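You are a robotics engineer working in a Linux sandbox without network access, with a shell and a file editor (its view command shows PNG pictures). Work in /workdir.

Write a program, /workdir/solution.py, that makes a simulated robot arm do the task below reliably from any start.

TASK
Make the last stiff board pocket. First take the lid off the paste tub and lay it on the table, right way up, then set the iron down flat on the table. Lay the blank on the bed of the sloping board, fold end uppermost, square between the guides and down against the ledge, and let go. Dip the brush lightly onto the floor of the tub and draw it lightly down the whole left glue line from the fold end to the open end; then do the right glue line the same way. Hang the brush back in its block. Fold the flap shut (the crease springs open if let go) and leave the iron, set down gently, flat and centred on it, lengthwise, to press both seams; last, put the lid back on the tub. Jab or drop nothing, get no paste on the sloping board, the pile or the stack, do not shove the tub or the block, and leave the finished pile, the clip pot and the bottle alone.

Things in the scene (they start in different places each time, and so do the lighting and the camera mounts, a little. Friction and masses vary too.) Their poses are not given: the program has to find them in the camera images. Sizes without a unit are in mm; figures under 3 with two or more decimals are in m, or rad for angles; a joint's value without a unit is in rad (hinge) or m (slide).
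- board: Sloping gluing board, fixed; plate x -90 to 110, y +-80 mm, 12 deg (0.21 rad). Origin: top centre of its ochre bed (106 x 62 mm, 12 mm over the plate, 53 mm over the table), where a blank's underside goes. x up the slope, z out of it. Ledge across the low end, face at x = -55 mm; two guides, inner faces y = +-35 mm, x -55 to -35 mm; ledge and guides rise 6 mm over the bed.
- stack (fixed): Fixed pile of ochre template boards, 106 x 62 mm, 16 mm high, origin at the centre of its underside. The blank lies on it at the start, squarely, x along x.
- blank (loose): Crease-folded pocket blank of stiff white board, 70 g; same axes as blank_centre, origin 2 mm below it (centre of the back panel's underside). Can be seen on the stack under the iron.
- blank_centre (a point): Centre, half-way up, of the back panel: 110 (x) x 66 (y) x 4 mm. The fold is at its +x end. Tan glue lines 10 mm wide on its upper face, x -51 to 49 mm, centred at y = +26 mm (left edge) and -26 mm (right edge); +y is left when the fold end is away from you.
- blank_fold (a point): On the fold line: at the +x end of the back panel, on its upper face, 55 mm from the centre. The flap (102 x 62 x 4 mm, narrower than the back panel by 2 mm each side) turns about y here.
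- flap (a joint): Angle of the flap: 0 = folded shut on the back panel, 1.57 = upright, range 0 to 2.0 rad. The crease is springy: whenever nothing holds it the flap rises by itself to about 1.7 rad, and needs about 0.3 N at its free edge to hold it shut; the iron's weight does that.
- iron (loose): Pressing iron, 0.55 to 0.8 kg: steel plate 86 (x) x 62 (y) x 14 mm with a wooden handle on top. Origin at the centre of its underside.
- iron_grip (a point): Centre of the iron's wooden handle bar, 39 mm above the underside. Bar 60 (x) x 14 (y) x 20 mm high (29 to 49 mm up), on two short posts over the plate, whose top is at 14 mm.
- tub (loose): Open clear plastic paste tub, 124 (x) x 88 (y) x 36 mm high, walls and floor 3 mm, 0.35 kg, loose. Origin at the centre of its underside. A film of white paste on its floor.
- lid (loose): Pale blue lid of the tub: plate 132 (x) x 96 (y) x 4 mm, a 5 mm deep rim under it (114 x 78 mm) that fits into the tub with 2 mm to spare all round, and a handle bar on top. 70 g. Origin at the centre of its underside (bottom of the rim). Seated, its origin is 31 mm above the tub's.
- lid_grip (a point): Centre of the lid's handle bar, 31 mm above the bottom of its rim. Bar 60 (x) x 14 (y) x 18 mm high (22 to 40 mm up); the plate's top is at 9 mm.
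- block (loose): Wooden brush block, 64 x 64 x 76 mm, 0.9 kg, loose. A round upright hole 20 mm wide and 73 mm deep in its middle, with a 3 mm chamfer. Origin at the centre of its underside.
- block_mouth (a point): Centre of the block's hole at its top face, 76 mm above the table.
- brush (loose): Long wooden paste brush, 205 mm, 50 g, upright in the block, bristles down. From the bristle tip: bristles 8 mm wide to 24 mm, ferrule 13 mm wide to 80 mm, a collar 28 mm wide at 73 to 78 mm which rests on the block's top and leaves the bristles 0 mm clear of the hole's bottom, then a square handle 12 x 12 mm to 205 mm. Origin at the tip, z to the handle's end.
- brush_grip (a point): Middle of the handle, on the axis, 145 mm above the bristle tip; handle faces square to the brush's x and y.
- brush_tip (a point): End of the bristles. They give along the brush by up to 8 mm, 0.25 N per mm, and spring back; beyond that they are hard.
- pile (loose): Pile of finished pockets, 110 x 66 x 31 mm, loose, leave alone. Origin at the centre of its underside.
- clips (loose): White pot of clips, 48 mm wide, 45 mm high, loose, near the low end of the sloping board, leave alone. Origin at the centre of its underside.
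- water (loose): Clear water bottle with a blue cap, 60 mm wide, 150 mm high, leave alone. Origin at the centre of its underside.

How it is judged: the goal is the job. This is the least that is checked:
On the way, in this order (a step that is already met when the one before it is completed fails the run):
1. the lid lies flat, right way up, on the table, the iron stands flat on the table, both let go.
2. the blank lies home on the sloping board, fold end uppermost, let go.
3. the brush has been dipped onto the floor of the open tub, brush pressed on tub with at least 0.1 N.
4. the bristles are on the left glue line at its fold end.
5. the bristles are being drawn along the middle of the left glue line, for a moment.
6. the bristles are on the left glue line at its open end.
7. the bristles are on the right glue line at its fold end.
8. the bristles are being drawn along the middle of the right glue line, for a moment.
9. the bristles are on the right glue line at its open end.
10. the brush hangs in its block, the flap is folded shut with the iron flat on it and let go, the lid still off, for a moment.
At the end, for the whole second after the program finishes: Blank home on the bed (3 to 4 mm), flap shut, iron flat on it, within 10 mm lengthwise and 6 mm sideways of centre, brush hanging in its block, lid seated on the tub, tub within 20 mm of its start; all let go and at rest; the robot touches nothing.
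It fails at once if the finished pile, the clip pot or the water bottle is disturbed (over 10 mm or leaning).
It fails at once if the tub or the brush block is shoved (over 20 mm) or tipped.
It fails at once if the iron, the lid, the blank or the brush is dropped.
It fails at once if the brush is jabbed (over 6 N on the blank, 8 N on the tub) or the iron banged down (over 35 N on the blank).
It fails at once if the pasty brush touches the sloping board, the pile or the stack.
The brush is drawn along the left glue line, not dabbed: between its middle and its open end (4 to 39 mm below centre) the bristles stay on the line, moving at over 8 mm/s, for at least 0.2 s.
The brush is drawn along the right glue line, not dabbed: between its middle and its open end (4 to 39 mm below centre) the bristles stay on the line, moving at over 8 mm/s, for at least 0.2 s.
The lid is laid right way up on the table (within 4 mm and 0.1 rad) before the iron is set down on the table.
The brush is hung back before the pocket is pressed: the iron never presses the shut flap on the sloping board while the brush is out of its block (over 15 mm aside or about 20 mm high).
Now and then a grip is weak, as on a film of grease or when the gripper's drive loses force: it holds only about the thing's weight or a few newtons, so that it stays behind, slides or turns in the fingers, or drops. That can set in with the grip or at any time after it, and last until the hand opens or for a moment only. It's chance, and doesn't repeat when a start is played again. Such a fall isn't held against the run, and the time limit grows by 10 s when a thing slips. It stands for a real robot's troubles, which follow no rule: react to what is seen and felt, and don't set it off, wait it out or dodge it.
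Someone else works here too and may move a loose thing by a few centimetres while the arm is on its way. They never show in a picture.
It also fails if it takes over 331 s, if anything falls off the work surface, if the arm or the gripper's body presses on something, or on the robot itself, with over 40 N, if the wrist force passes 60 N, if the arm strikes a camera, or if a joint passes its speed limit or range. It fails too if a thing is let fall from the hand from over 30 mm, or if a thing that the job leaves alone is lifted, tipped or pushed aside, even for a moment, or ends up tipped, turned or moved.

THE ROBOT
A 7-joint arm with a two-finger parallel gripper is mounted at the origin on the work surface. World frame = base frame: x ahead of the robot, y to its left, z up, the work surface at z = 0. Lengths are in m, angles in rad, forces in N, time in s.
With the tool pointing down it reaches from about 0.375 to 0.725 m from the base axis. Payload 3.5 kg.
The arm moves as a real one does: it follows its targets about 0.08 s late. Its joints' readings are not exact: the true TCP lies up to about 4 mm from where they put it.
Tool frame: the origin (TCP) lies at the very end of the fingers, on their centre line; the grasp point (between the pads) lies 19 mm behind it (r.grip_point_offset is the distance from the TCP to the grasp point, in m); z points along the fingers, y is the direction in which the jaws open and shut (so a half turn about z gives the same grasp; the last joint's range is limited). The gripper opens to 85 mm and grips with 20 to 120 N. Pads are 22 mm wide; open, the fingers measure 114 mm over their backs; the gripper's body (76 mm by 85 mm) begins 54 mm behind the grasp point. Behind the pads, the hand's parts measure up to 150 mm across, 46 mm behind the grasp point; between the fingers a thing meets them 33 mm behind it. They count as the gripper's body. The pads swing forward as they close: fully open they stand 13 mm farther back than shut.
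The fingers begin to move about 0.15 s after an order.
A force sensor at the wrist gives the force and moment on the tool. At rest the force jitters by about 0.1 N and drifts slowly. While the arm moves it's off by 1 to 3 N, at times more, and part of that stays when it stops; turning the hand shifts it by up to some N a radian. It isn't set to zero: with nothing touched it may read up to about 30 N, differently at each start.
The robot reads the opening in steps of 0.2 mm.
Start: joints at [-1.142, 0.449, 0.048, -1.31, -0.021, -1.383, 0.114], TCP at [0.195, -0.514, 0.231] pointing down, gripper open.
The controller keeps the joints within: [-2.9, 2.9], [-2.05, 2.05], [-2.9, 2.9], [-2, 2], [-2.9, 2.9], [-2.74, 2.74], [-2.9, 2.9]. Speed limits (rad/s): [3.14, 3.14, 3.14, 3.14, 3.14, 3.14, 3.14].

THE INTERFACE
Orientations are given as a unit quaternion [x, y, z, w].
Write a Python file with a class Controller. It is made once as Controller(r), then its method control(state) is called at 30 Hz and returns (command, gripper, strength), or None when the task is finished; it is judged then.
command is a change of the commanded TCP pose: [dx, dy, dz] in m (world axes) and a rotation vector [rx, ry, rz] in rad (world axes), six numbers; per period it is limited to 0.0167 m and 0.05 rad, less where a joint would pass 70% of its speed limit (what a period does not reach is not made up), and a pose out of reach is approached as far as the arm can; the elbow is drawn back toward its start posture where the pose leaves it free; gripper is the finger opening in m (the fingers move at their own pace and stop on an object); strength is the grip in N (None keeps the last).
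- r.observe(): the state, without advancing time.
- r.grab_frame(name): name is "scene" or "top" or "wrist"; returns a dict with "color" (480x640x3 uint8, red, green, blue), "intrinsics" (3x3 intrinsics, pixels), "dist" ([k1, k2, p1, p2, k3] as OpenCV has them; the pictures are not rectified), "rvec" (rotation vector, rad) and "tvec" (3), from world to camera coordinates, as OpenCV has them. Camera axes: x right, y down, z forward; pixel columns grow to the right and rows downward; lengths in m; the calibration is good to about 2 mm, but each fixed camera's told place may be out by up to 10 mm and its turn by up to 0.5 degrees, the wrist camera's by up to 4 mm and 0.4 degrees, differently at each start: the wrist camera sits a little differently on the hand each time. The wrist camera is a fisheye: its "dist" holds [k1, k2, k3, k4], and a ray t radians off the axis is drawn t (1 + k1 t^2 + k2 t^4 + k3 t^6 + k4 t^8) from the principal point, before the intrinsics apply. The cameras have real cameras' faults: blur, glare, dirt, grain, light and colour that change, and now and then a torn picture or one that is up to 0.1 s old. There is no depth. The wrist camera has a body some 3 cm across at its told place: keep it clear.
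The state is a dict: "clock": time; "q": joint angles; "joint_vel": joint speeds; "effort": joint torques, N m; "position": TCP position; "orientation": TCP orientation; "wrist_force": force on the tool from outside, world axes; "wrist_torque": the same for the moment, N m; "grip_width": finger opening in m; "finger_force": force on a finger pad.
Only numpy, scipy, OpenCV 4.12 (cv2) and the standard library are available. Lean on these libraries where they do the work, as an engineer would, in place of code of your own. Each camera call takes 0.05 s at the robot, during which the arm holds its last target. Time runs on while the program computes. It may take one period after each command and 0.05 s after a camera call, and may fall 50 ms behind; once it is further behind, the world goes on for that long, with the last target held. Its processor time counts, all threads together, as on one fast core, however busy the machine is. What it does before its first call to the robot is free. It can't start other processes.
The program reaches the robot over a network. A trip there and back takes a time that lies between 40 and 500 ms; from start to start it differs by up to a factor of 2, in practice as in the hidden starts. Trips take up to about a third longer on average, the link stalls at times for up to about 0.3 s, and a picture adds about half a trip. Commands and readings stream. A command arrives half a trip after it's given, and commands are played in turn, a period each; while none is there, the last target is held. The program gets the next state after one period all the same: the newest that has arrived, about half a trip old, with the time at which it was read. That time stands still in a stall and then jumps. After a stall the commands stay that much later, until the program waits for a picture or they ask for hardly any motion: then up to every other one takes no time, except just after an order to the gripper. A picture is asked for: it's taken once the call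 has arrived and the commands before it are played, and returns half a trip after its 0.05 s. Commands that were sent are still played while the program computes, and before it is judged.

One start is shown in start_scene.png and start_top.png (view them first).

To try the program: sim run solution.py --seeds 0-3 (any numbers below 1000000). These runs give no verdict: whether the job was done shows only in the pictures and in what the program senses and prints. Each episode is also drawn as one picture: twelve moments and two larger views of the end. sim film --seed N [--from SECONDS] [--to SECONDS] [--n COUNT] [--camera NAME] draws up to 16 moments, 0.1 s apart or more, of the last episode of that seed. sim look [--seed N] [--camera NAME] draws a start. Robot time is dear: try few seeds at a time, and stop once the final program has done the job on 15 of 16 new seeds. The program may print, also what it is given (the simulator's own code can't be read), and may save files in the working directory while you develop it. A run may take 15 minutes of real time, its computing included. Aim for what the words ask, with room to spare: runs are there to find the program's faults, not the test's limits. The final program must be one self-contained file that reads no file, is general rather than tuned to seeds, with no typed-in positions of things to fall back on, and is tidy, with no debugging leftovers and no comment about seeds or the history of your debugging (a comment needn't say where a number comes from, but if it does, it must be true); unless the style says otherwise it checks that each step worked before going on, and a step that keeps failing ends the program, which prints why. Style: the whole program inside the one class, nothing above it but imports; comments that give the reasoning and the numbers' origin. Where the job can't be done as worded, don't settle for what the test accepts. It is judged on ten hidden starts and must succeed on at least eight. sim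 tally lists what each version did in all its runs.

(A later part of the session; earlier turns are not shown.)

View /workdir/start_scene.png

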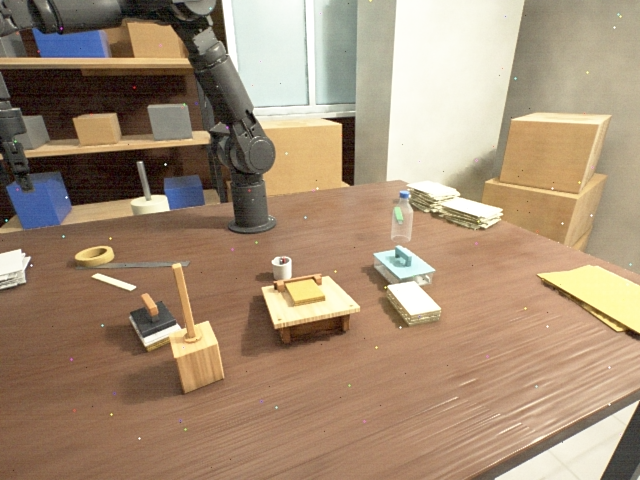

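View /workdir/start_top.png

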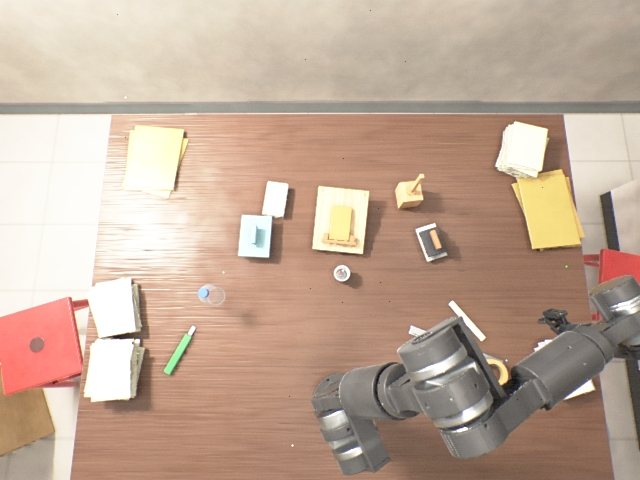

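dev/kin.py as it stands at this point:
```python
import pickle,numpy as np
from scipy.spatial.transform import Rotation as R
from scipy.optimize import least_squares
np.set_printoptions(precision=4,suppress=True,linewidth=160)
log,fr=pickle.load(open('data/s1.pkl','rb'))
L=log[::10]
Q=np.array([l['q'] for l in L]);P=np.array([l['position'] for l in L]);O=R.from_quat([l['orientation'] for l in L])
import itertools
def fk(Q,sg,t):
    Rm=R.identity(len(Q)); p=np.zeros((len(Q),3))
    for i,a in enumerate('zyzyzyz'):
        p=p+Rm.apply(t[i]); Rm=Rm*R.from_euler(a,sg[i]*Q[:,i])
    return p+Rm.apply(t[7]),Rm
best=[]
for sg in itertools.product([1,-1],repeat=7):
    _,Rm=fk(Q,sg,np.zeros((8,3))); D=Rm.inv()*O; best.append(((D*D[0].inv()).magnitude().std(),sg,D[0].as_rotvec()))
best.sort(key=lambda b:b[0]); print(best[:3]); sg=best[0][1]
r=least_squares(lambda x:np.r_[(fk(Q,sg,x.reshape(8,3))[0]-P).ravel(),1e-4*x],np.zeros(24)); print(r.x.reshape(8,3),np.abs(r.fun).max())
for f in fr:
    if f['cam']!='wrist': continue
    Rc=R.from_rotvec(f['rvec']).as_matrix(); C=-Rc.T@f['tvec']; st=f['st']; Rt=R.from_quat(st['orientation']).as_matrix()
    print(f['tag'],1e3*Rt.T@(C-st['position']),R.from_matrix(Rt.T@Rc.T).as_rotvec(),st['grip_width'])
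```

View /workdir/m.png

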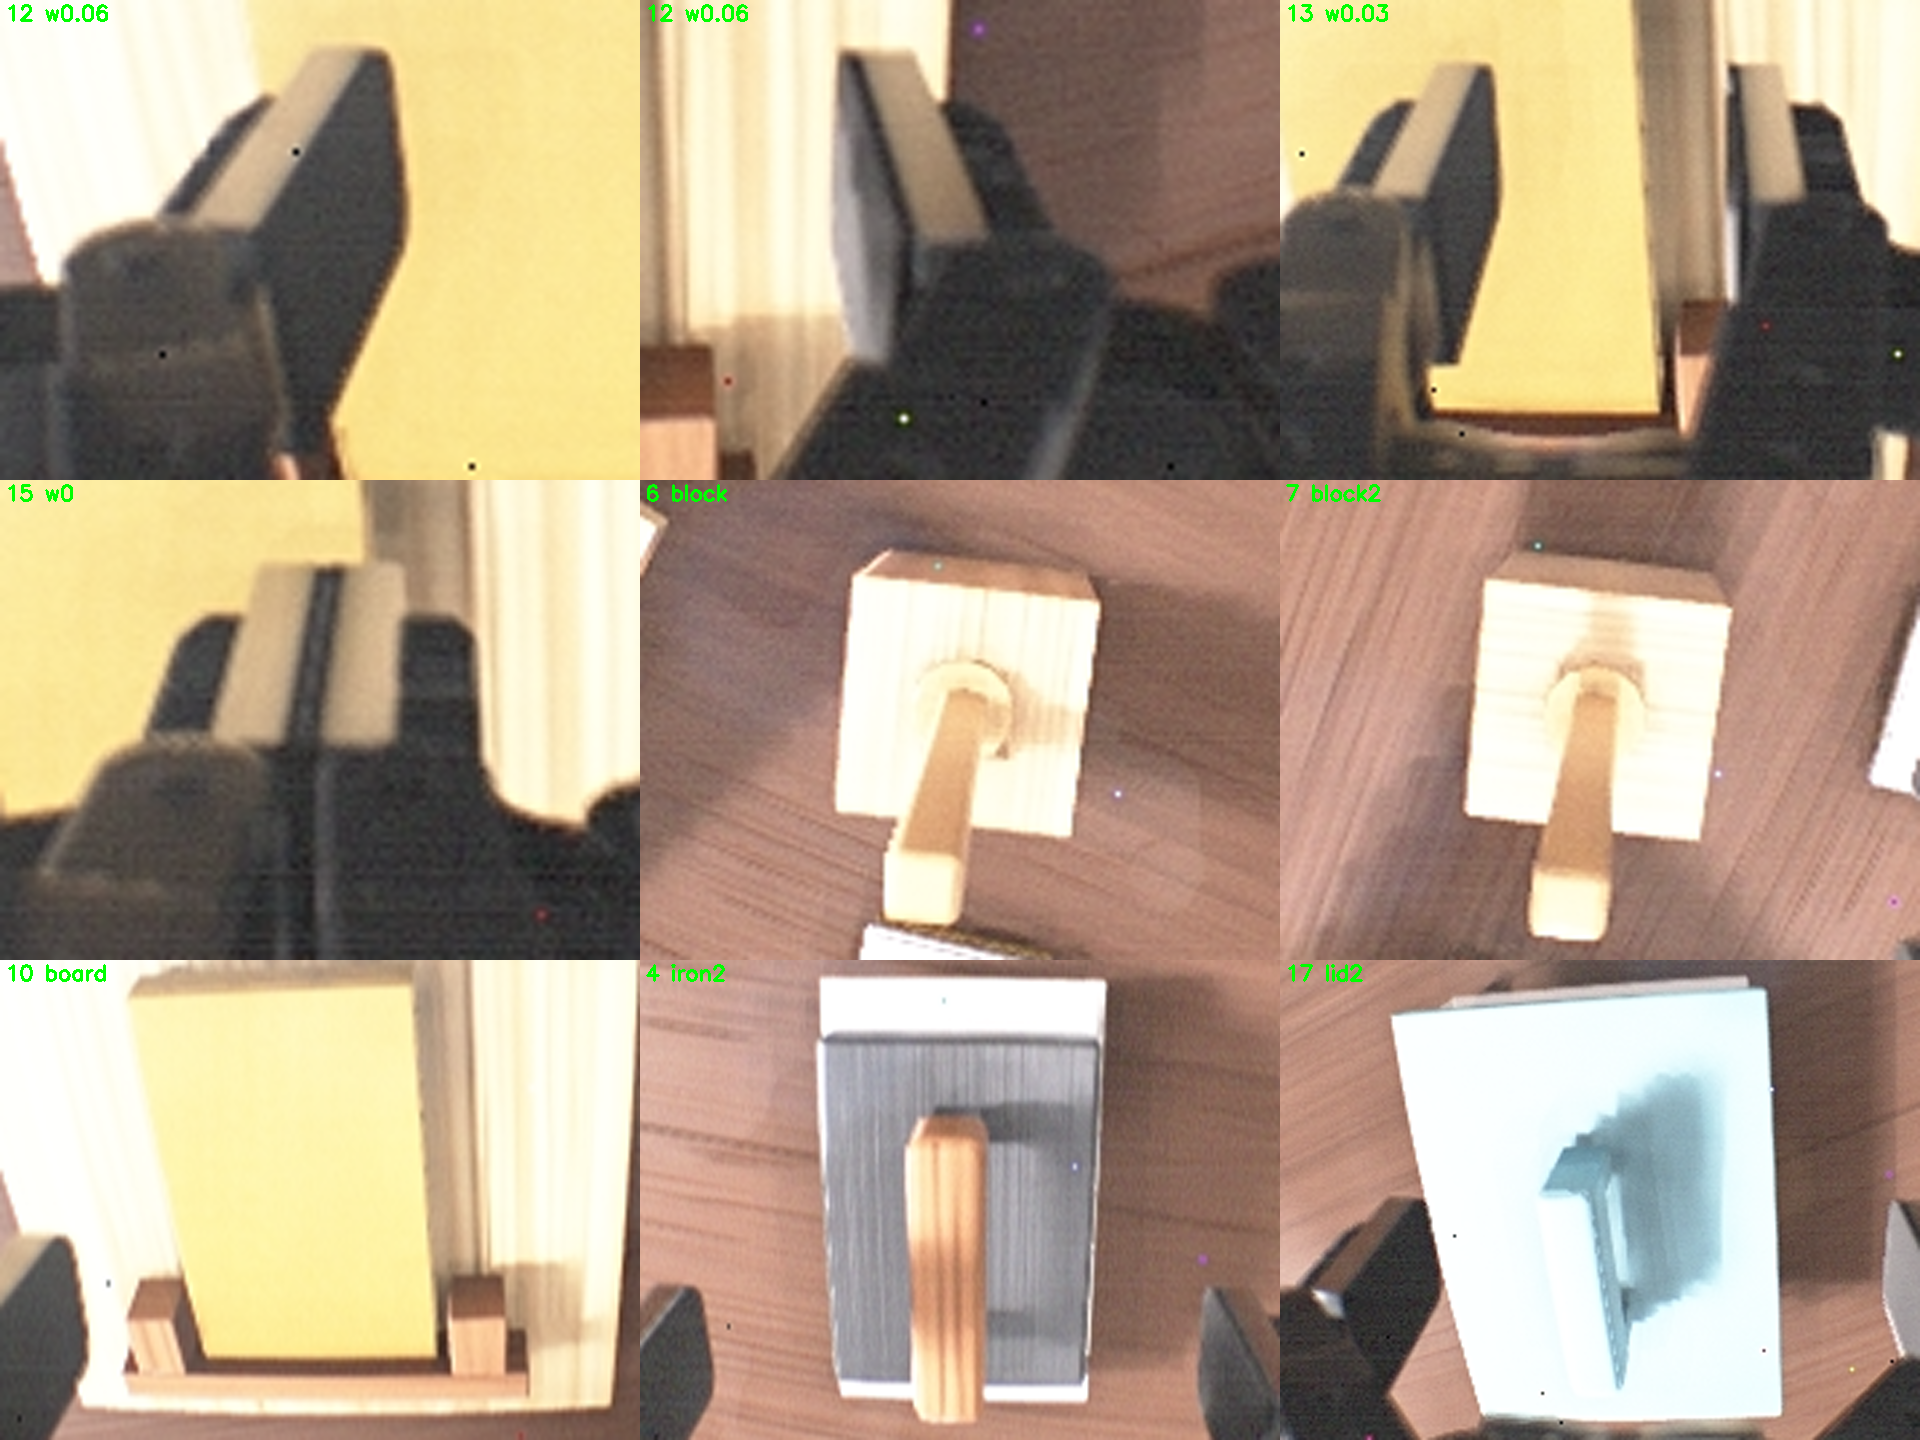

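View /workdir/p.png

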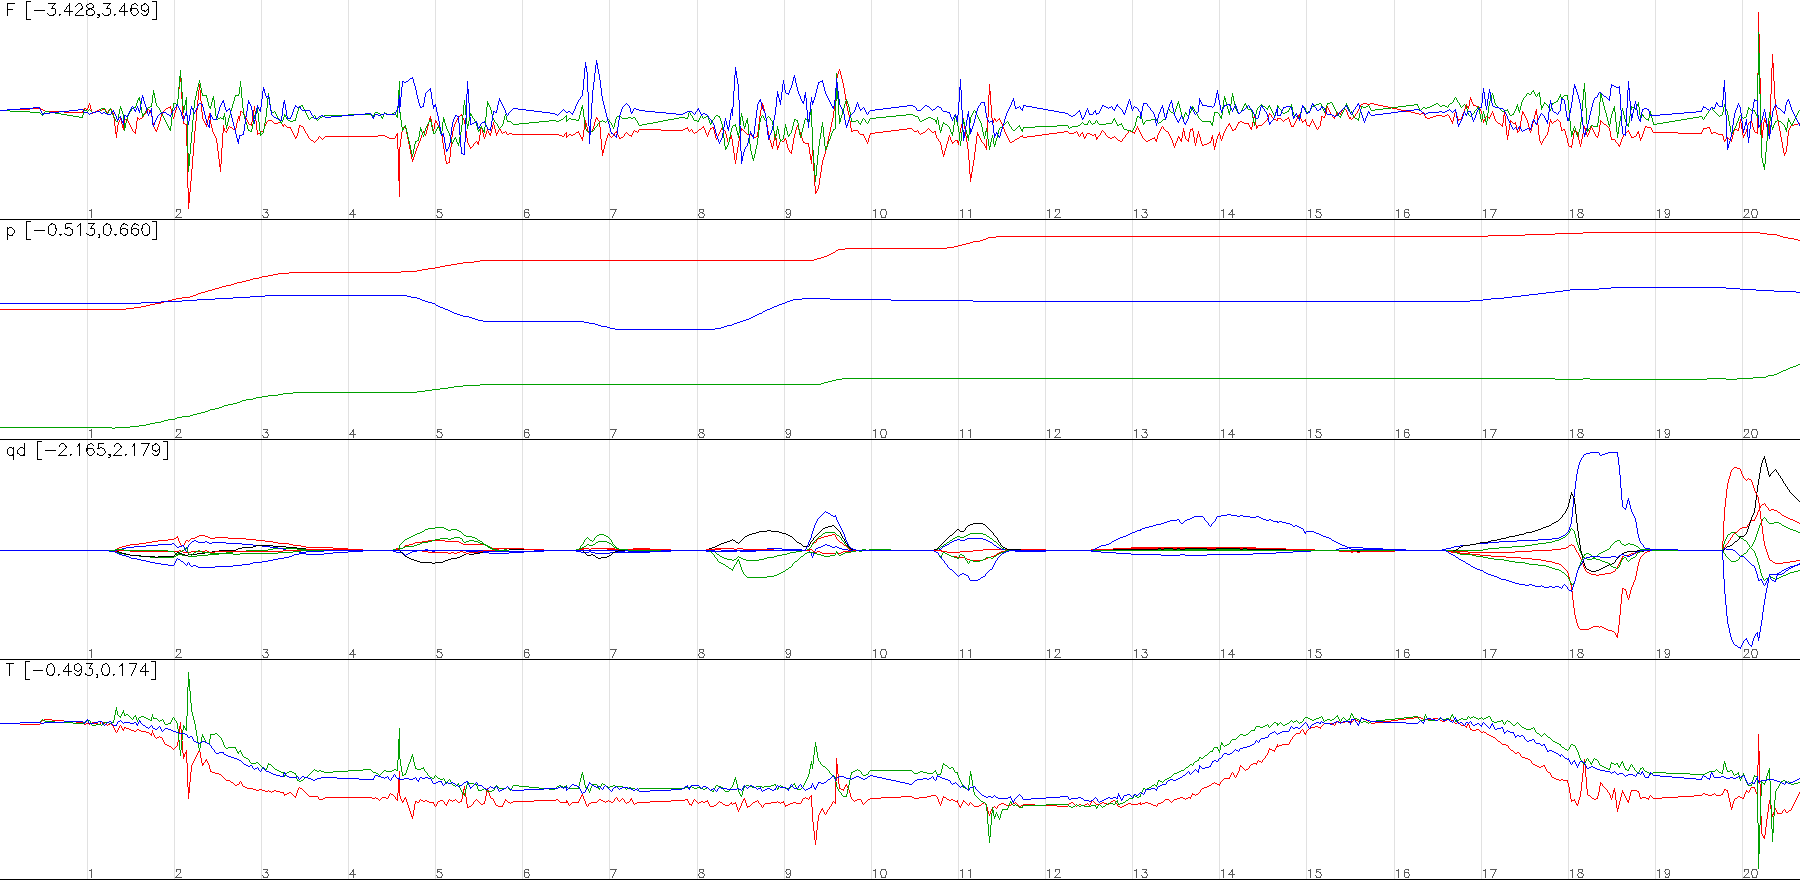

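```bash
cd /workdir; cat > dev/p_head.py <<'E'
from types import SimpleNamespace

import cv2
import numpy as np
from scipy.spatial import ConvexHull
from scipy.spatial.transform import Rotation


class Controller:
E
cat > dev/p_vision.py <<'E'
    # ------------------------------------------------------------------ geometry

    @staticmethod
    def pose(x=0.0, y=0.0, z=0.0, yaw=0.0, pitch=0.0):
        """4 x 4 pose: a shift, then a turn about z, then one about the new y."""
        T = np.eye(4)
        T[:3, :3] = Rotation.from_euler("ZY", [yaw, pitch]).as_matrix()
        T[:3, 3] = x, y, z
        return T

    @staticmethod
    def nudge(step):
        """4 x 4 pose from a shift and a rotation vector."""
        T = np.eye(4)
        T[:3, :3] = Rotation.from_rotvec(step[3:6]).as_matrix()
        T[:3, 3] = step[:3]
        return T

    @staticmethod
    def gap(A, B):
        """Shift and rotation vector that lead from pose A to pose B, in A's axes."""
        D = np.linalg.inv(A) @ B
        return np.r_[D[:3, 3], Rotation.from_matrix(D[:3, :3]).as_rotvec()]

    @staticmethod
    def heading(T):
        return np.arctan2(T[1, 0], T[0, 0])

    @staticmethod
    def wrap(angle, period=2 * np.pi):
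        return (angle + period / 2) % period - period / 2

    # -------------------------------------------------------------------- models

    @staticmethod
    def prism(outline, z, colour, frame=np.eye(4), spacing=2.5):
        """A convex part from its outline and heights in mm, with points along its edges.

        A spacing of None makes a part that only hides things and is not fitted.
        """
        n = len(outline)
        corners = np.array([[*xy, h] for h in z for xy in outline]) / 1000
        corners = corners @ frame[:3, :3].T + frame[:3, 3]
        pairs = [(k + i, k + (i + 1) % n) for k in (0, n) for i in range(n)]
        if n == 4:
            pairs += [(i, i + n) for i in range(n)]
        points, along = [np.zeros((0, 3))], [np.zeros((0, 3))]
        for a, b in pairs if spacing else []:
            edge = corners[b] - corners[a]
            length = np.linalg.norm(edge)
            count = max(1, int(1000 * length / spacing) - 1)
            points.append(corners[a] + np.outer(np.linspace(0, 1, count + 2)[1:-1], edge))
            along.append(np.tile(edge / length, (count, 1)))
        return SimpleNamespace(planes=np.unique(ConvexHull(corners).equations.round(7), axis=0),
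                               points=np.vstack(points), along=np.vstack(along),
                               colour=np.array(colour, float))

    def box(self, x, y, z, colour, **options):
        x, y = [(-v, v) if np.isscalar(v) else v for v in (x, y)]
        outline = [(x[0], y[0]), (x[1], y[0]), (x[1], y[1]), (x[0], y[1])]
        return self.prism(outline, z, colour, **options)

    def disc(self, radius, z, colour, **options):
        turn = np.linspace(0, 2 * np.pi, 20, endpoint=False)
        return self.prism(radius * np.c_[np.cos(turn), np.sin(turn)], z, colour, **options)

    def build_models(self):
        """Sizes in mm are the task's; those it does not give, and the colours, are read off
        pictures. A colour only says which way the picture should change across an edge."""
        box, disc = self.box, self.disc
        white, ochre, pine = (245, 245, 245), (215, 180, 85), (245, 220, 170)
        beech, teak = (235, 190, 135), (205, 140, 100)
        blue, steel, clear = (150, 205, 220), (70, 72, 78), (175, 160, 155)

        def flap(angle):
            return box((-102, 0), 31, (0, 4), white, frame=self.pose(0.055, 0, 0.004, pitch=angle))

        panel = box(55, 33, (0, 4), white)
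        return {
            "board": [box((-90, 110), 80, (-22, -12), pine, spacing=4),
                      box(53, 31, (-12, 0), ochre),
                      box((-63, -55), 50, (-12, 6), teak),
                      box((-55, -35), (35, 47), (-12, 6), teak),
                      box((-55, -35), (-47, -35), (-12, 6), teak)],
            "stack": [box(53, 31, (0, 16), ochre)],
            "blank": [panel, flap(self.FLAP_OPEN)],
            "shut": [panel, flap(0.0)],
            "iron": [box(43, 31, (0, 14), steel), box(30, 7, (29, 49), teak)],
            "lid": [box(66, 48, (5, 9), blue), box(30, 7, (22, 40), blue)],
            "tub": [box(62, 44, (0, 36), clear)],
            "block": [box(32, 32, (0, 76), beech)],
            "brush": [box(6, 6, (80, 205), beech), disc(14, (73, 78), beech),
                      box(4, 4, (0, 73), white, spacing=None)],
            "pile": [box(55, 33, (0, 31), white)],
            "clips": [disc(24, (0, 45), white), disc(20, (44, 45.5), (110, 105, 105))],
            "water": [disc(15, (135, 150), (70, 110, 220))],
        }

    @staticmethod
    def setback(width):
        """How far the pads stand behind the TCP. They swing on links; a 57 mm link, 6 mm past
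        upright when shut, gives the stated 13 mm at full opening."""
        return np.sqrt(0.057 ** 2 - 0.006 ** 2) - np.sqrt(0.057 ** 2 - (width / 2 - 0.006) ** 2)

    def hand_model(self, width):
        """The two pads (first in the list), then rough boxes round the rest of the hand."""
        y, z, black = 500 * width, -1000 * self.setback(width), (45, 45, 48)
        parts = [self.box(11, sorted((s * y, s * (y + 7))), (z - 37.5, z), black, spacing=1.2)
                 for s in (1, -1)]
        for s in (1, -1):
            parts += [self.box(9, sorted((s * (y + 6), s * (y + 16))), (z - 45, z - 14), black, spacing=None),
                      self.box(21, sorted((s * (y + 2), s * (y + 42))), (-95, z - 38), black, spacing=None)]
        return parts + [self.box(36, 45, (-120, -75), black, spacing=None)]

    # -------------------------------------------------------------------- vision

    def make_view(self, frame, wrist, hand=None, width=None):
        camera = np.linalg.inv(self.nudge(np.r_[np.ravel(frame["tvec"]), np.ravel(frame["rvec"])]))
        # The median takes out the sensor's hot and dead pixels.
        image = cv2.medianBlur(np.ascontiguousarray(frame["color"]), 3).astype(np.float32)
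        view = SimpleNamespace(image=cv2.GaussianBlur(image, (0, 0), 0.6), wrist=wrist, camera=camera,
                               K=np.array(frame["intrinsics"], float), dist=np.array(frame["dist"], float),
                               hand=hand, width=width, fingers=[])
        if wrist:
            view.camera = camera @ self.mount_error
            view.fingers = [(self.hand_model(width), hand)]
        return view

    @staticmethod
    def project(view, points):
        """Pixels of world points, and their derivatives by a shift of those points."""
        R = view.camera[:3, :3]
        local = ((points - view.camera[:3, 3]) @ R)[:, None]
        zero = np.zeros(3)
        if view.wrist:
            pixels, jacobian = cv2.fisheye.projectPoints(local, zero, zero, view.K, view.dist)
            jacobian = jacobian[:, 11:14]
        else:
            pixels, jacobian = cv2.projectPoints(local, zero, zero, view.K, view.dist)
            jacobian = jacobian[:, 3:6]
        pixels = np.where(local[:, 0, 2:] > 0, pixels[:, 0], -1.0)
        return pixels, jacobian.reshape(-1, 2, 3) @ R.T

    def cast(self, eye, rays, scene):
        """Distance to, and colour of, what each ray meets first among the posed models."""
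        depth = np.full(len(rays), np.inf)
        colour = np.tile(np.array(self.TABLE_COLOUR, float), (len(rays), 1))
        for parts, T in scene:
            for part in parts:
                normals = part.planes[:, :3] @ T[:3, :3].T
                rate = rays @ normals.T + 1e-12
                reach = -(normals @ (eye - T[:3, 3]) + part.planes[:, 3]) / rate
                entries = np.where(rate < 0, reach, -np.inf)
                entry = entries.max(1)
                hit = (entry < np.where(rate > 0, reach, np.inf).min(1)) & (entry > 0) & (entry < depth)
                # The light comes from above, so upright faces are darker than level ones.
                shade = 0.7 + 0.3 * np.abs(normals[entries[hit].argmax(1), 2])
                depth[hit], colour[hit] = entry[hit], np.outer(shade, part.colour)
        return depth, colour

    def edges(self, view, parts, T, context, stride=1):
        """The model's edge points that this view should show, and the colour step across each."""
        local = np.vstack([part.points for part in parts])[::stride]
        along = np.vstack([part.along for part in parts])[::stride] @ T[:3, :3].T
        points, eye = local @ T[:3, :3].T + T[:3, 3], view.camera[:3, 3]
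        distance = np.linalg.norm(points - eye, axis=1)
        rays = (points - eye) / distance[:, None]
        across = np.cross(rays, along)
        sine = np.linalg.norm(across, axis=1)
        across /= sine[:, None] + 1e-9
        aside = across * 1.5 / view.K[0, 0]
        fan = np.vstack([rays, rays + aside, rays - aside])
        depth, colour = self.cast(eye, fan, [(parts, T), *context])
        step = np.subtract(*colour.reshape(3, -1, 3)[1:])
        contrast = np.linalg.norm(step, axis=1)
        keep = (depth[:len(rays)] > distance - 0.001) & (contrast > 25) & (sine > 0.1)
        if view.fingers:
            hidden = self.cast(eye, np.vstack([rays + 2 * aside, rays - 2 * aside]), view.fingers)[0]
            keep &= hidden.reshape(2, -1).min(0) > distance + 0.01
        pixels = self.project(view, points)[0]
        keep &= np.all((pixels > 6) & (pixels < np.array(view.image.shape[1::-1]) - 7), axis=1)
        return SimpleNamespace(local=local[keep], points=points[keep], along=along[keep],
                               across=across[keep], step=step[keep] / contrast[keep, None])

    def match_edges(self, view, edges, T, radius):
        """Look up to radius pixels to either side of each edge point for its colour step.

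        Gives the offsets found, their weights, and the offsets' derivatives by the pose.
        """
        pixels, by_shift = self.project(view, edges.local @ T[:3, :3].T + T[:3, 3])
        tangent = np.einsum("nij,nj->ni", by_shift, edges.along)
        tangent /= np.linalg.norm(tangent, axis=1, keepdims=True)
        normal = tangent[:, ::-1] * [1, -1]
        normal *= np.sign(np.einsum("ni,nij,nj->n", normal, by_shift, edges.across))[:, None]
        ticks = np.arange(-radius - 1.5, radius + 1.6, 0.5)
        line = pixels[:, None] + ticks[:, None] * normal[:, None]
        profile = sum(cv2.remap(view.image, (line + k * tangent[:, None]).astype(np.float32), None,
                                cv2.INTER_LINEAR, borderMode=cv2.BORDER_REPLICATE) for k in (-1.2, 0, 1.2))
        signal = np.einsum("nkc,nc->nk", profile, edges.step) / 3
        slope = signal[:, 4:] - signal[:, :-4]
        ticks, left, mid, right = ticks[3:-3], slope[:, :-2], slope[:, 1:-1], slope[:, 2:]
        peaks = np.where((mid >= left) & (mid > right), np.maximum(mid, 0), 0)
        best = np.arange(len(peaks)), (peaks * np.exp(-(ticks / radius) ** 2)).argmax(1)
        bend = np.minimum(left[best] - 2 * mid[best] + right[best], -1e-6)
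        offset = ticks[best[1]] + 0.5 * np.clip((left[best] - right[best]) / (2 * bend), -0.5, 0.5)
        # Steps of under 6 grey levels are grain; 30 and more are sure.
        weight = np.clip((peaks[best] - 6) / 24, 0, 1)
        by_shift = np.einsum("ni,nij->nj", normal, by_shift) @ T[:3, :3]
        return offset, weight, np.c_[by_shift, np.cross(edges.local, by_shift)]

    def refine(self, view, parts, T, sigma, context=(), radii=(8, 5, 3, 2.5, 2.5), prior=None):
        """Fit a model's pose to the picture's edges by reweighted Gauss-Newton steps.

        sigma is how far the pose may lie from the prior (T itself unless given), in its own axes.
        Glare swells bright things, so a shift of all edges toward their dark side is fitted too.
        Gives the pose and the share of the model's edge points that lie on an edge.
        """
        prior = T if prior is None else prior
        stiffness = 1 / np.square([*sigma, 0.3])
        swell, quality = 0.0, 0.0
        for radius in radii:
            edges = self.edges(view, parts, T, context)
            if len(edges.local) < 12:
                return T, 0.0
            offset, weight, jacobian = self.match_edges(view, edges, T, radius)
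            jacobian = np.c_[jacobian, -np.sign(edges.step.sum(1))]
            offset -= jacobian[:, 6] * swell
            state, step = np.r_[self.gap(prior, T), swell], np.zeros(7)
            for scale in (radius / 2, radius / 3, radius / 4, radius / 4):
                w = weight / (1 + ((offset - jacobian @ step) / scale) ** 2) ** 2
                step = np.linalg.solve(jacobian.T * w @ jacobian + np.diag(stiffness),
                                       jacobian.T @ (w * offset) - stiffness * state)
            T, swell = T @ self.nudge(step), swell + step[6]
            quality = np.mean((np.abs(offset - jacobian @ step) < 1.2) & (weight > 0.15))
        return T, quality

    @staticmethod
    def plan_view(view, image, corner, cell, shape, z):
        """The picture laid out on the level plane at height z: columns along x, rows along y."""
        to_camera = np.linalg.inv(view.camera)[:3] @ np.array(
            [[cell, 0, corner[0]], [0, cell, corner[1]], [0, 0, z], [0, 0, 1]])
        make_maps = cv2.fisheye.initUndistortRectifyMap if view.wrist else cv2.initUndistortRectifyMap
        maps = make_maps(view.K, view.dist, np.linalg.inv(to_camera), np.eye(3), shape, cv2.CV_32FC1)
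        return cv2.remap(image, *maps, cv2.INTER_LINEAR, borderMode=cv2.BORDER_REPLICATE)

    def search(self, view, parts, T, half, turns, context=(), cell=0.003, taken=()):
        """Best match for a model moved over the table by up to half (x, y) from T and turned by
        each of turns. Only the directions of the colour steps count, so exposure does not.
        taken lists (centre, radius) of places where the model cannot be."""
        count = np.ceil(np.ones(2) * half / cell).astype(int)
        size = 2 * count + 1
        rim = int(max(np.linalg.norm(part.points, axis=1).max(initial=0) for part in parts) / cell) + 2
        corner, shape = T[:2, 3] - (count + rim) * cell, tuple((size + 2 * rim).tolist())
        blur = 0.4 * cell * view.K[0, 0] / np.linalg.norm(T[:3, 3] - view.camera[:3, 3])
        image, levels = cv2.GaussianBlur(view.image, (0, 0), blur), {}

        def steps(level):
            if level not in levels:
                plan = self.plan_view(view, image, corner, cell, shape, level * cell)
                grad = np.dstack([cv2.Sobel(plan, -1, 1, 0), cv2.Sobel(plan, -1, 0, 1)]) / 4
                levels[level] = grad / (np.sqrt(np.einsum("ijk,ijk->ij", grad, grad))[..., None] + 25)
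            return levels[level]

        xs, ys = np.meshgrid(*[T[k, 3] + cell * np.arange(-count[k], count[k] + 1) for k in (0, 1)])
        allowed = np.ones(xs.shape, bool)
        for centre, radius in taken:
            allowed &= np.hypot(xs - centre[0], ys - centre[1]) > radius
        stride = max(1, sum(len(part.points) for part in parts) // 170)
        blind = SimpleNamespace(**{**vars(view), "fingers": []})
        best_score, best = 0.0, T
        for turn in turns:
            turned = T.copy()
            turned[:3, :3] = self.pose(yaw=turn)[:3, :3] @ T[:3, :3]
            shift = turned @ np.linalg.inv(T)
            edges = self.edges(blind, parts, turned, [(m, shift @ P) for m, P in context], stride)
            level = np.flatnonzero(np.abs(edges.along[:, 2]) < 0.5)
            score = np.zeros(xs.shape, np.float32)
            for k in level:
                normal = edges.along[k, 1::-1] * [1, -1]
                normal *= np.sign(normal @ edges.across[k, :2])
                i, j = np.rint((edges.points[k, :2] - corner) / cell).astype(int) - count
                window = steps(round(edges.points[k, 2] / cell))[j:j + size[1], i:i + size[0]]
                score += window @ np.outer(normal, edges.step[k]).ravel().astype(np.float32)
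            score *= allowed / max(len(level), 1)
            peak = np.unravel_index(score.argmax(), score.shape)
            if score[peak] > best_score:
                best_score, best = score[peak], turned
                best[:2, 3] = xs[peak], ys[peak]
        return best, best_score
E
cat > dev/vt.py <<'E'
import numpy as np,cv2,pickle,time
from scipy.spatial.transform import Rotation
np.set_printoptions(precision=4,suppress=True,linewidth=170)
src=open('dev/p_head.py').read()+'''
    FLAP_OPEN=1.7
    TABLE_COLOUR=(125,90,78)
'''+open('dev/p_vision.py').read()
exec(src)
c=Controller(); c.mount_error=np.eye(4); M=c.build_models()
def mv(f):
    st=f['st']; H=np.eye(4); H[:3,:3]=Rotation.from_quat(st['orientation']).as_matrix(); H[:3,3]=st['position']
    return c.make_view(f,f['cam']=='wrist',H,st['grip_width'])
def overlay(v,items,raw=None,size=(640,480),txt='',pad=12):
    pts=[]
    for parts,T,ctx in items:
        e=c.edges(v,parts,T,ctx)
        if len(e.points): pts.append(c.project(v,e.points)[0])
    pts=np.vstack(pts); lo=pts.min(0)-pad; hi=pts.max(0)+pad; s=min(size[0]/(hi-lo)[0],size[1]/(hi-lo)[1]); ce=(lo+hi)/2
    A=np.array([[s,0,size[0]/2-s*ce[0]],[0,s,size[1]/2-s*ce[1]]])
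    im=cv2.warpAffine(np.ascontiguousarray((v.image if raw is None else raw)[...,::-1]).astype(np.uint8),A,size,flags=cv2.INTER_CUBIC)
    for p in pts: cv2.circle(im,tuple(np.rint(A@np.r_[p,1]).astype(int).tolist()),1,(255,0,255),-1)
    cv2.putText(im,txt,(5,20),0,.6,(0,255,0),2); return im
def mont(ims,n=3,fn='m.png'):
    ims=list(ims)
    while len(ims)%n: ims.append(ims[0]*0)
    cv2.imwrite(fn,np.vstack([np.hstack(ims[i:i+n]) for i in range(0,len(ims),n)]))
def show(T): return np.r_[T[:3,3]*1e3,Rotation.from_matrix(T[:3,:3]).as_euler('ZYX',degrees=True)].round(2)
E
cat > dev/t1.py <<'E'
exec(open('dev/vt.py').read())
fr=pickle.load(open('data/s1.pkl','rb'))[1]
ims=[]
for i in (2,9,10,12,13,14,15,18):
    v=mv(fr[i]); hm=v.fingers[0][0]; v.fingers=[(hm[2:],v.hand)]
    T,q=c.refine(v,hm[:2],v.hand,[.003]*3+[.001]*3,radii=(10,6,4,3,2.5)); print(i,q,c.gap(v.hand,T)*1e3)
    if i in(9,12,13): ims.append(overlay(v,[(hm[:2],T,[])],fr[i]['color']))
S=[.03,.03,.005,.005,.005,.2]
for name,T0,idx,sh in [('board',c.pose(.5555,-.016,.053,-.17,-.21),(2,5,9,10,11,16),(9,10)),('iron',c.pose(.488,-.253,.024,.17),(2,3,4,5,6,7),(3,)),('lid',c.pose(.5076,.294,.031,-.35),(9,16,17,18,19),(18,)),('block',c.pose(.633,-.216,0,.4),(2,3,5,6,7,9),(6,7))]:
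    for i in idx:
        v=mv(fr[i]); t=time.process_time(); ctx=lambda T:[(M['shut'],T@c.pose(z=-.008))] if name=='iron' else [(M['brush'],T@c.pose(z=.003))] if name=='block' else []
        T,s=c.search(v,M[name],T0,.05,np.arange(-.3,.31,.075),ctx(T0)); t1=time.process_time()
        T,q=c.refine(v,M[name],T,S,ctx(T)); print(name,i,round(s,2),round(q,2),show(T),round(t1-t,2),round(time.process_time()-t1,2))
        if i in sh: ims.append(overlay(v,[(M[name],T,ctx(T))],fr[i]['color']))
mont(ims)
E
python3 dev/t1.py
```

View /workdir/m.png

```text
2 0.0 [-2.9189  1.9553 -2.5653  0.0484  0.0056 -0.1144]
9 0.0 [-4.3596  0.1677  1.1466 -0.0412  0.0054  0.0566]
10 0.0 [-5.6541 -0.6171  2.4211  0.0699  0.0164 -0.1964]
12 0.9310344827586207 [-3.5094  1.771  -2.2258  0.008   0.0012 -0.0221]
13 0.9428571428571428 [-3.1767  1.9258 -2.5407 -0.0184 -0.0012  0.0309]
14 0.8571428571428571 [-3.9051  1.6544 -0.8283 -0.0043 -0.0008 -0.0016]
15 0.5714285714285714 [-3.679   1.8623 -1.347   0.0002  0.0016  0.0006]
18 0.0 [-2.8262  2.7284 -4.5031  0.0337 -0.0014 -0.0514]
board 2 0.51 0.71 [546.83 -14.21  55.86 -11.76 -12.03   0.6 ] 0.08 0.04
board 5 0.65 0.74 [546.23 -13.01  54.74 -11.88 -12.01   0.61] 0.07 0.04
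board 9 0.59 0.73 [545.44 -13.17  53.12 -11.68 -11.91   0.48] 0.07 0.04
board 10 0.52 0.62 [545.09 -13.65  51.06 -11.57 -11.96   0.54] 0.07 0.04
board 11 0.33 0.64 [546.31 -14.37  50.94 -11.55 -11.99   0.46] 0.07 0.04
board 16 0.64 0.78 [543.62 -12.62  51.42 -11.43 -12.     0.35] 0.08 0.04
iron 2 0.6 0.67 [ 484.46 -250.96   16.05    8.72    0.02   -0.15] 0.05 0.02
iron 3 0.24 0.59 [ 484.4  -253.49   14.06    8.54    0.01   -0.29] 0.05 0.02
iron 4 0.27 0.27 [ 449.78 -209.04   24.88   -0.52   -0.02   -0.  ] 0.06 0.02
iron 5 0.28 0.59 [ 479.93 -252.79   17.38    9.27    0.03   -0.11] 0.05 0.02
iron 6 0.46 0.0 [ 485.   -253.     24.      9.74    0.      0.  ] 0.05 0.0
iron 7 0.45 0.68 [ 482.32 -247.57   17.43    8.2    -0.     -0.01] 0.05 0.02
lid 9 0.65 0.93 [498.5  298.55  30.25 -20.78   0.04  -0.02] 0.06 0.02
lid 16 0.68 0.82 [498.04 295.25  30.33 -20.43   0.03  -0.12] 0.06 0.02
lid 17 0.72 0.75 [500.53 293.55  29.78 -20.47   0.05   0.  ] 0.06 0.02
lid 18 0.66 0.74 [501.07 292.36  30.07 -20.46  -0.02  -0.03] 0.06 0.02
lid 19 0.8 0.97 [503.31 294.72  29.18 -20.49   0.07  -0.03] 0.05 0.02
block 2 0.69 0.84 [ 625.89 -211.61    1.47   16.57   -0.07    0.39] 0.06 0.02
block 3 0.73 0.95 [ 626.56 -212.83    0.94   15.81   -0.3     0.42] 0.06 0.02
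block 5 0.81 1.0 [ 626.44 -211.21    2.38   16.16   -0.      0.  ] 0.05 0.02
block 6 0.75 0.99 [ 626.92 -211.03    1.14   16.49    0.3     0.28] 0.05 0.02
block 7 0.77 0.98 [ 627.39 -207.19   -0.51   16.22   -0.08    0.18] 0.06 0.02
block 9 0.68 0.89 [ 625.26 -209.88    1.85   16.12    0.19    0.01] 0.06 0.02
```

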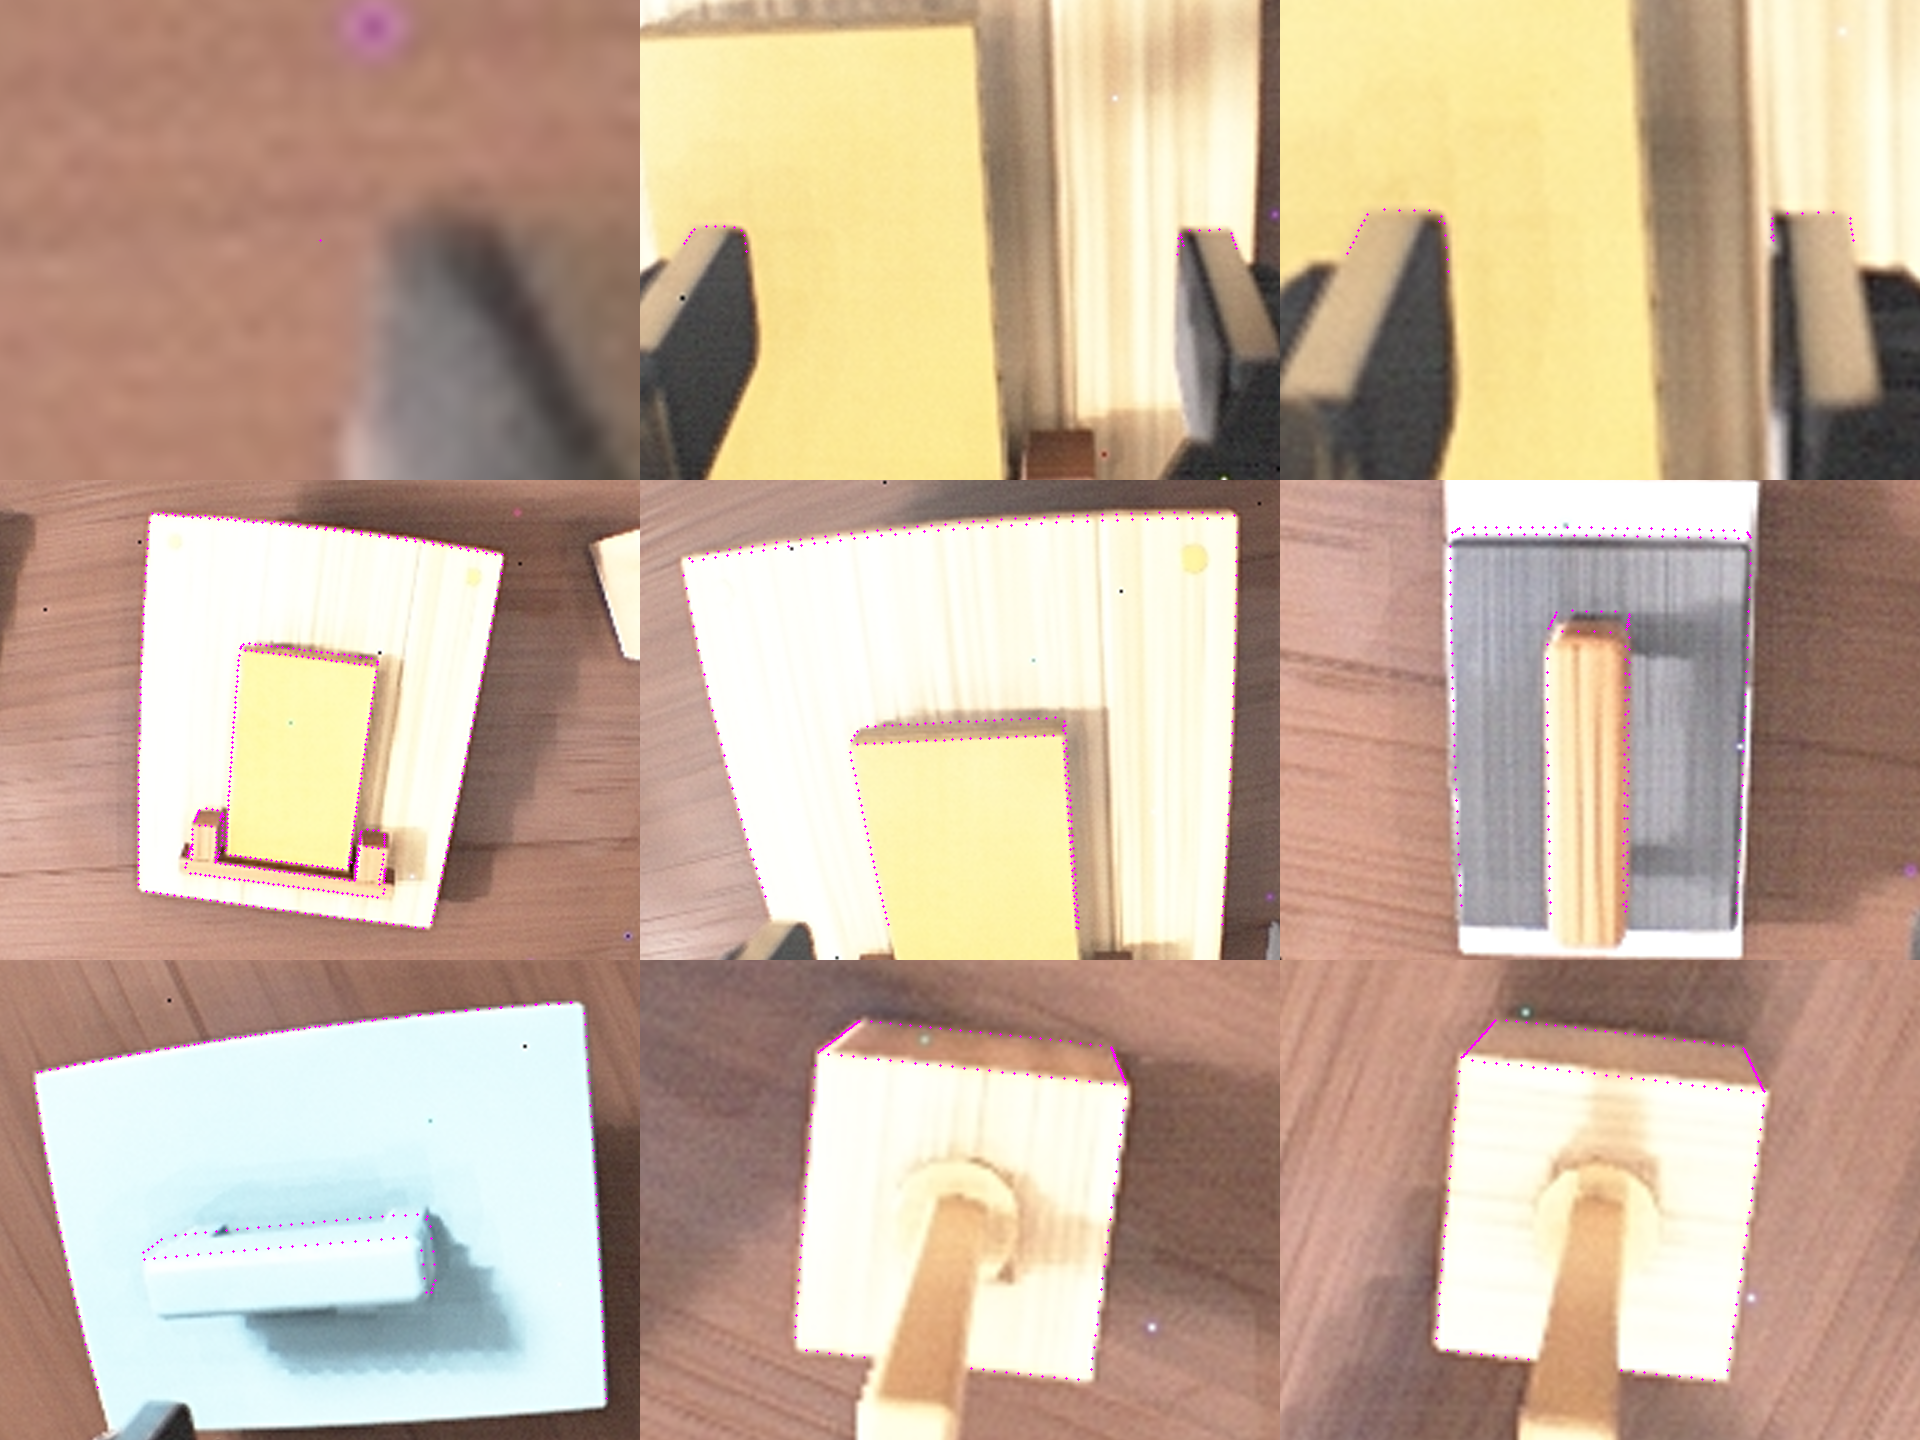

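```bash
cd /workdir; cat > dev/t2.py <<'E'
exec(open('dev/vt.py').read())
fr=pickle.load(open('data/s1.pkl','rb'))[1]
def hand_model(self,width):
        y, z, black = 500 * width, -1000 * self.setback(width), (45, 45, 48)
        parts = [self.box(11, sorted((s * y, s * (y + 7))), (z - 37.5, z), black, spacing=1.2)
                 for s in (1, -1)]
        for s in (1, -1):
            parts += [self.box(8, sorted((s * (y + 6), s * (y + 14))), (z - 45, z - 8), black, spacing=None),
                      self.box(14, sorted((s * (y + 2), s * (y + 42))), (-95, z - 44), black, spacing=None),
                      self.box(20, sorted((s * (y/2 + 2), s * (y/2 + 50))), (-110, z - 55), black, spacing=None)]
        return parts + [self.box(36, 75, (-130, -106), black, spacing=None)]
Controller.hand_model=hand_model
ims=[]
for i in (11,12,13,14,15,18):
    v=mv(fr[i]); H=v.hand@c.pose(-.0035,.0018,-.002)
    g=np.dstack(np.meshgrid(np.arange(640.),np.arange(240.,480))).reshape(-1,1,2)
    n=cv2.fisheye.undistortPoints(g,v.K,v.dist)[:,0]; r=np.c_[n,np.ones(len(n))]; r=r/np.linalg.norm(r,axis=1)[:,None]@v.camera[:3,:3].T
    m=np.isfinite(c.cast(v.camera[:3,3],r,[(v.fingers[0][0],H)])[0]).reshape(240,640).astype(np.uint8)
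    im=cv2.resize((255*(fr[i]['color'][240:,:,::-1]/255.)**.7).astype(np.uint8),None,fx=1.5,fy=1.5); m=cv2.resize(m,None,fx=1.5,fy=1.5); im[cv2.morphologyEx(m,cv2.MORPH_GRADIENT,np.ones((2,2)))>0]=(0,255,0); ims.append(im)
mont(ims,2)
E
python3 dev/t2.py
```

View /workdir/m.png

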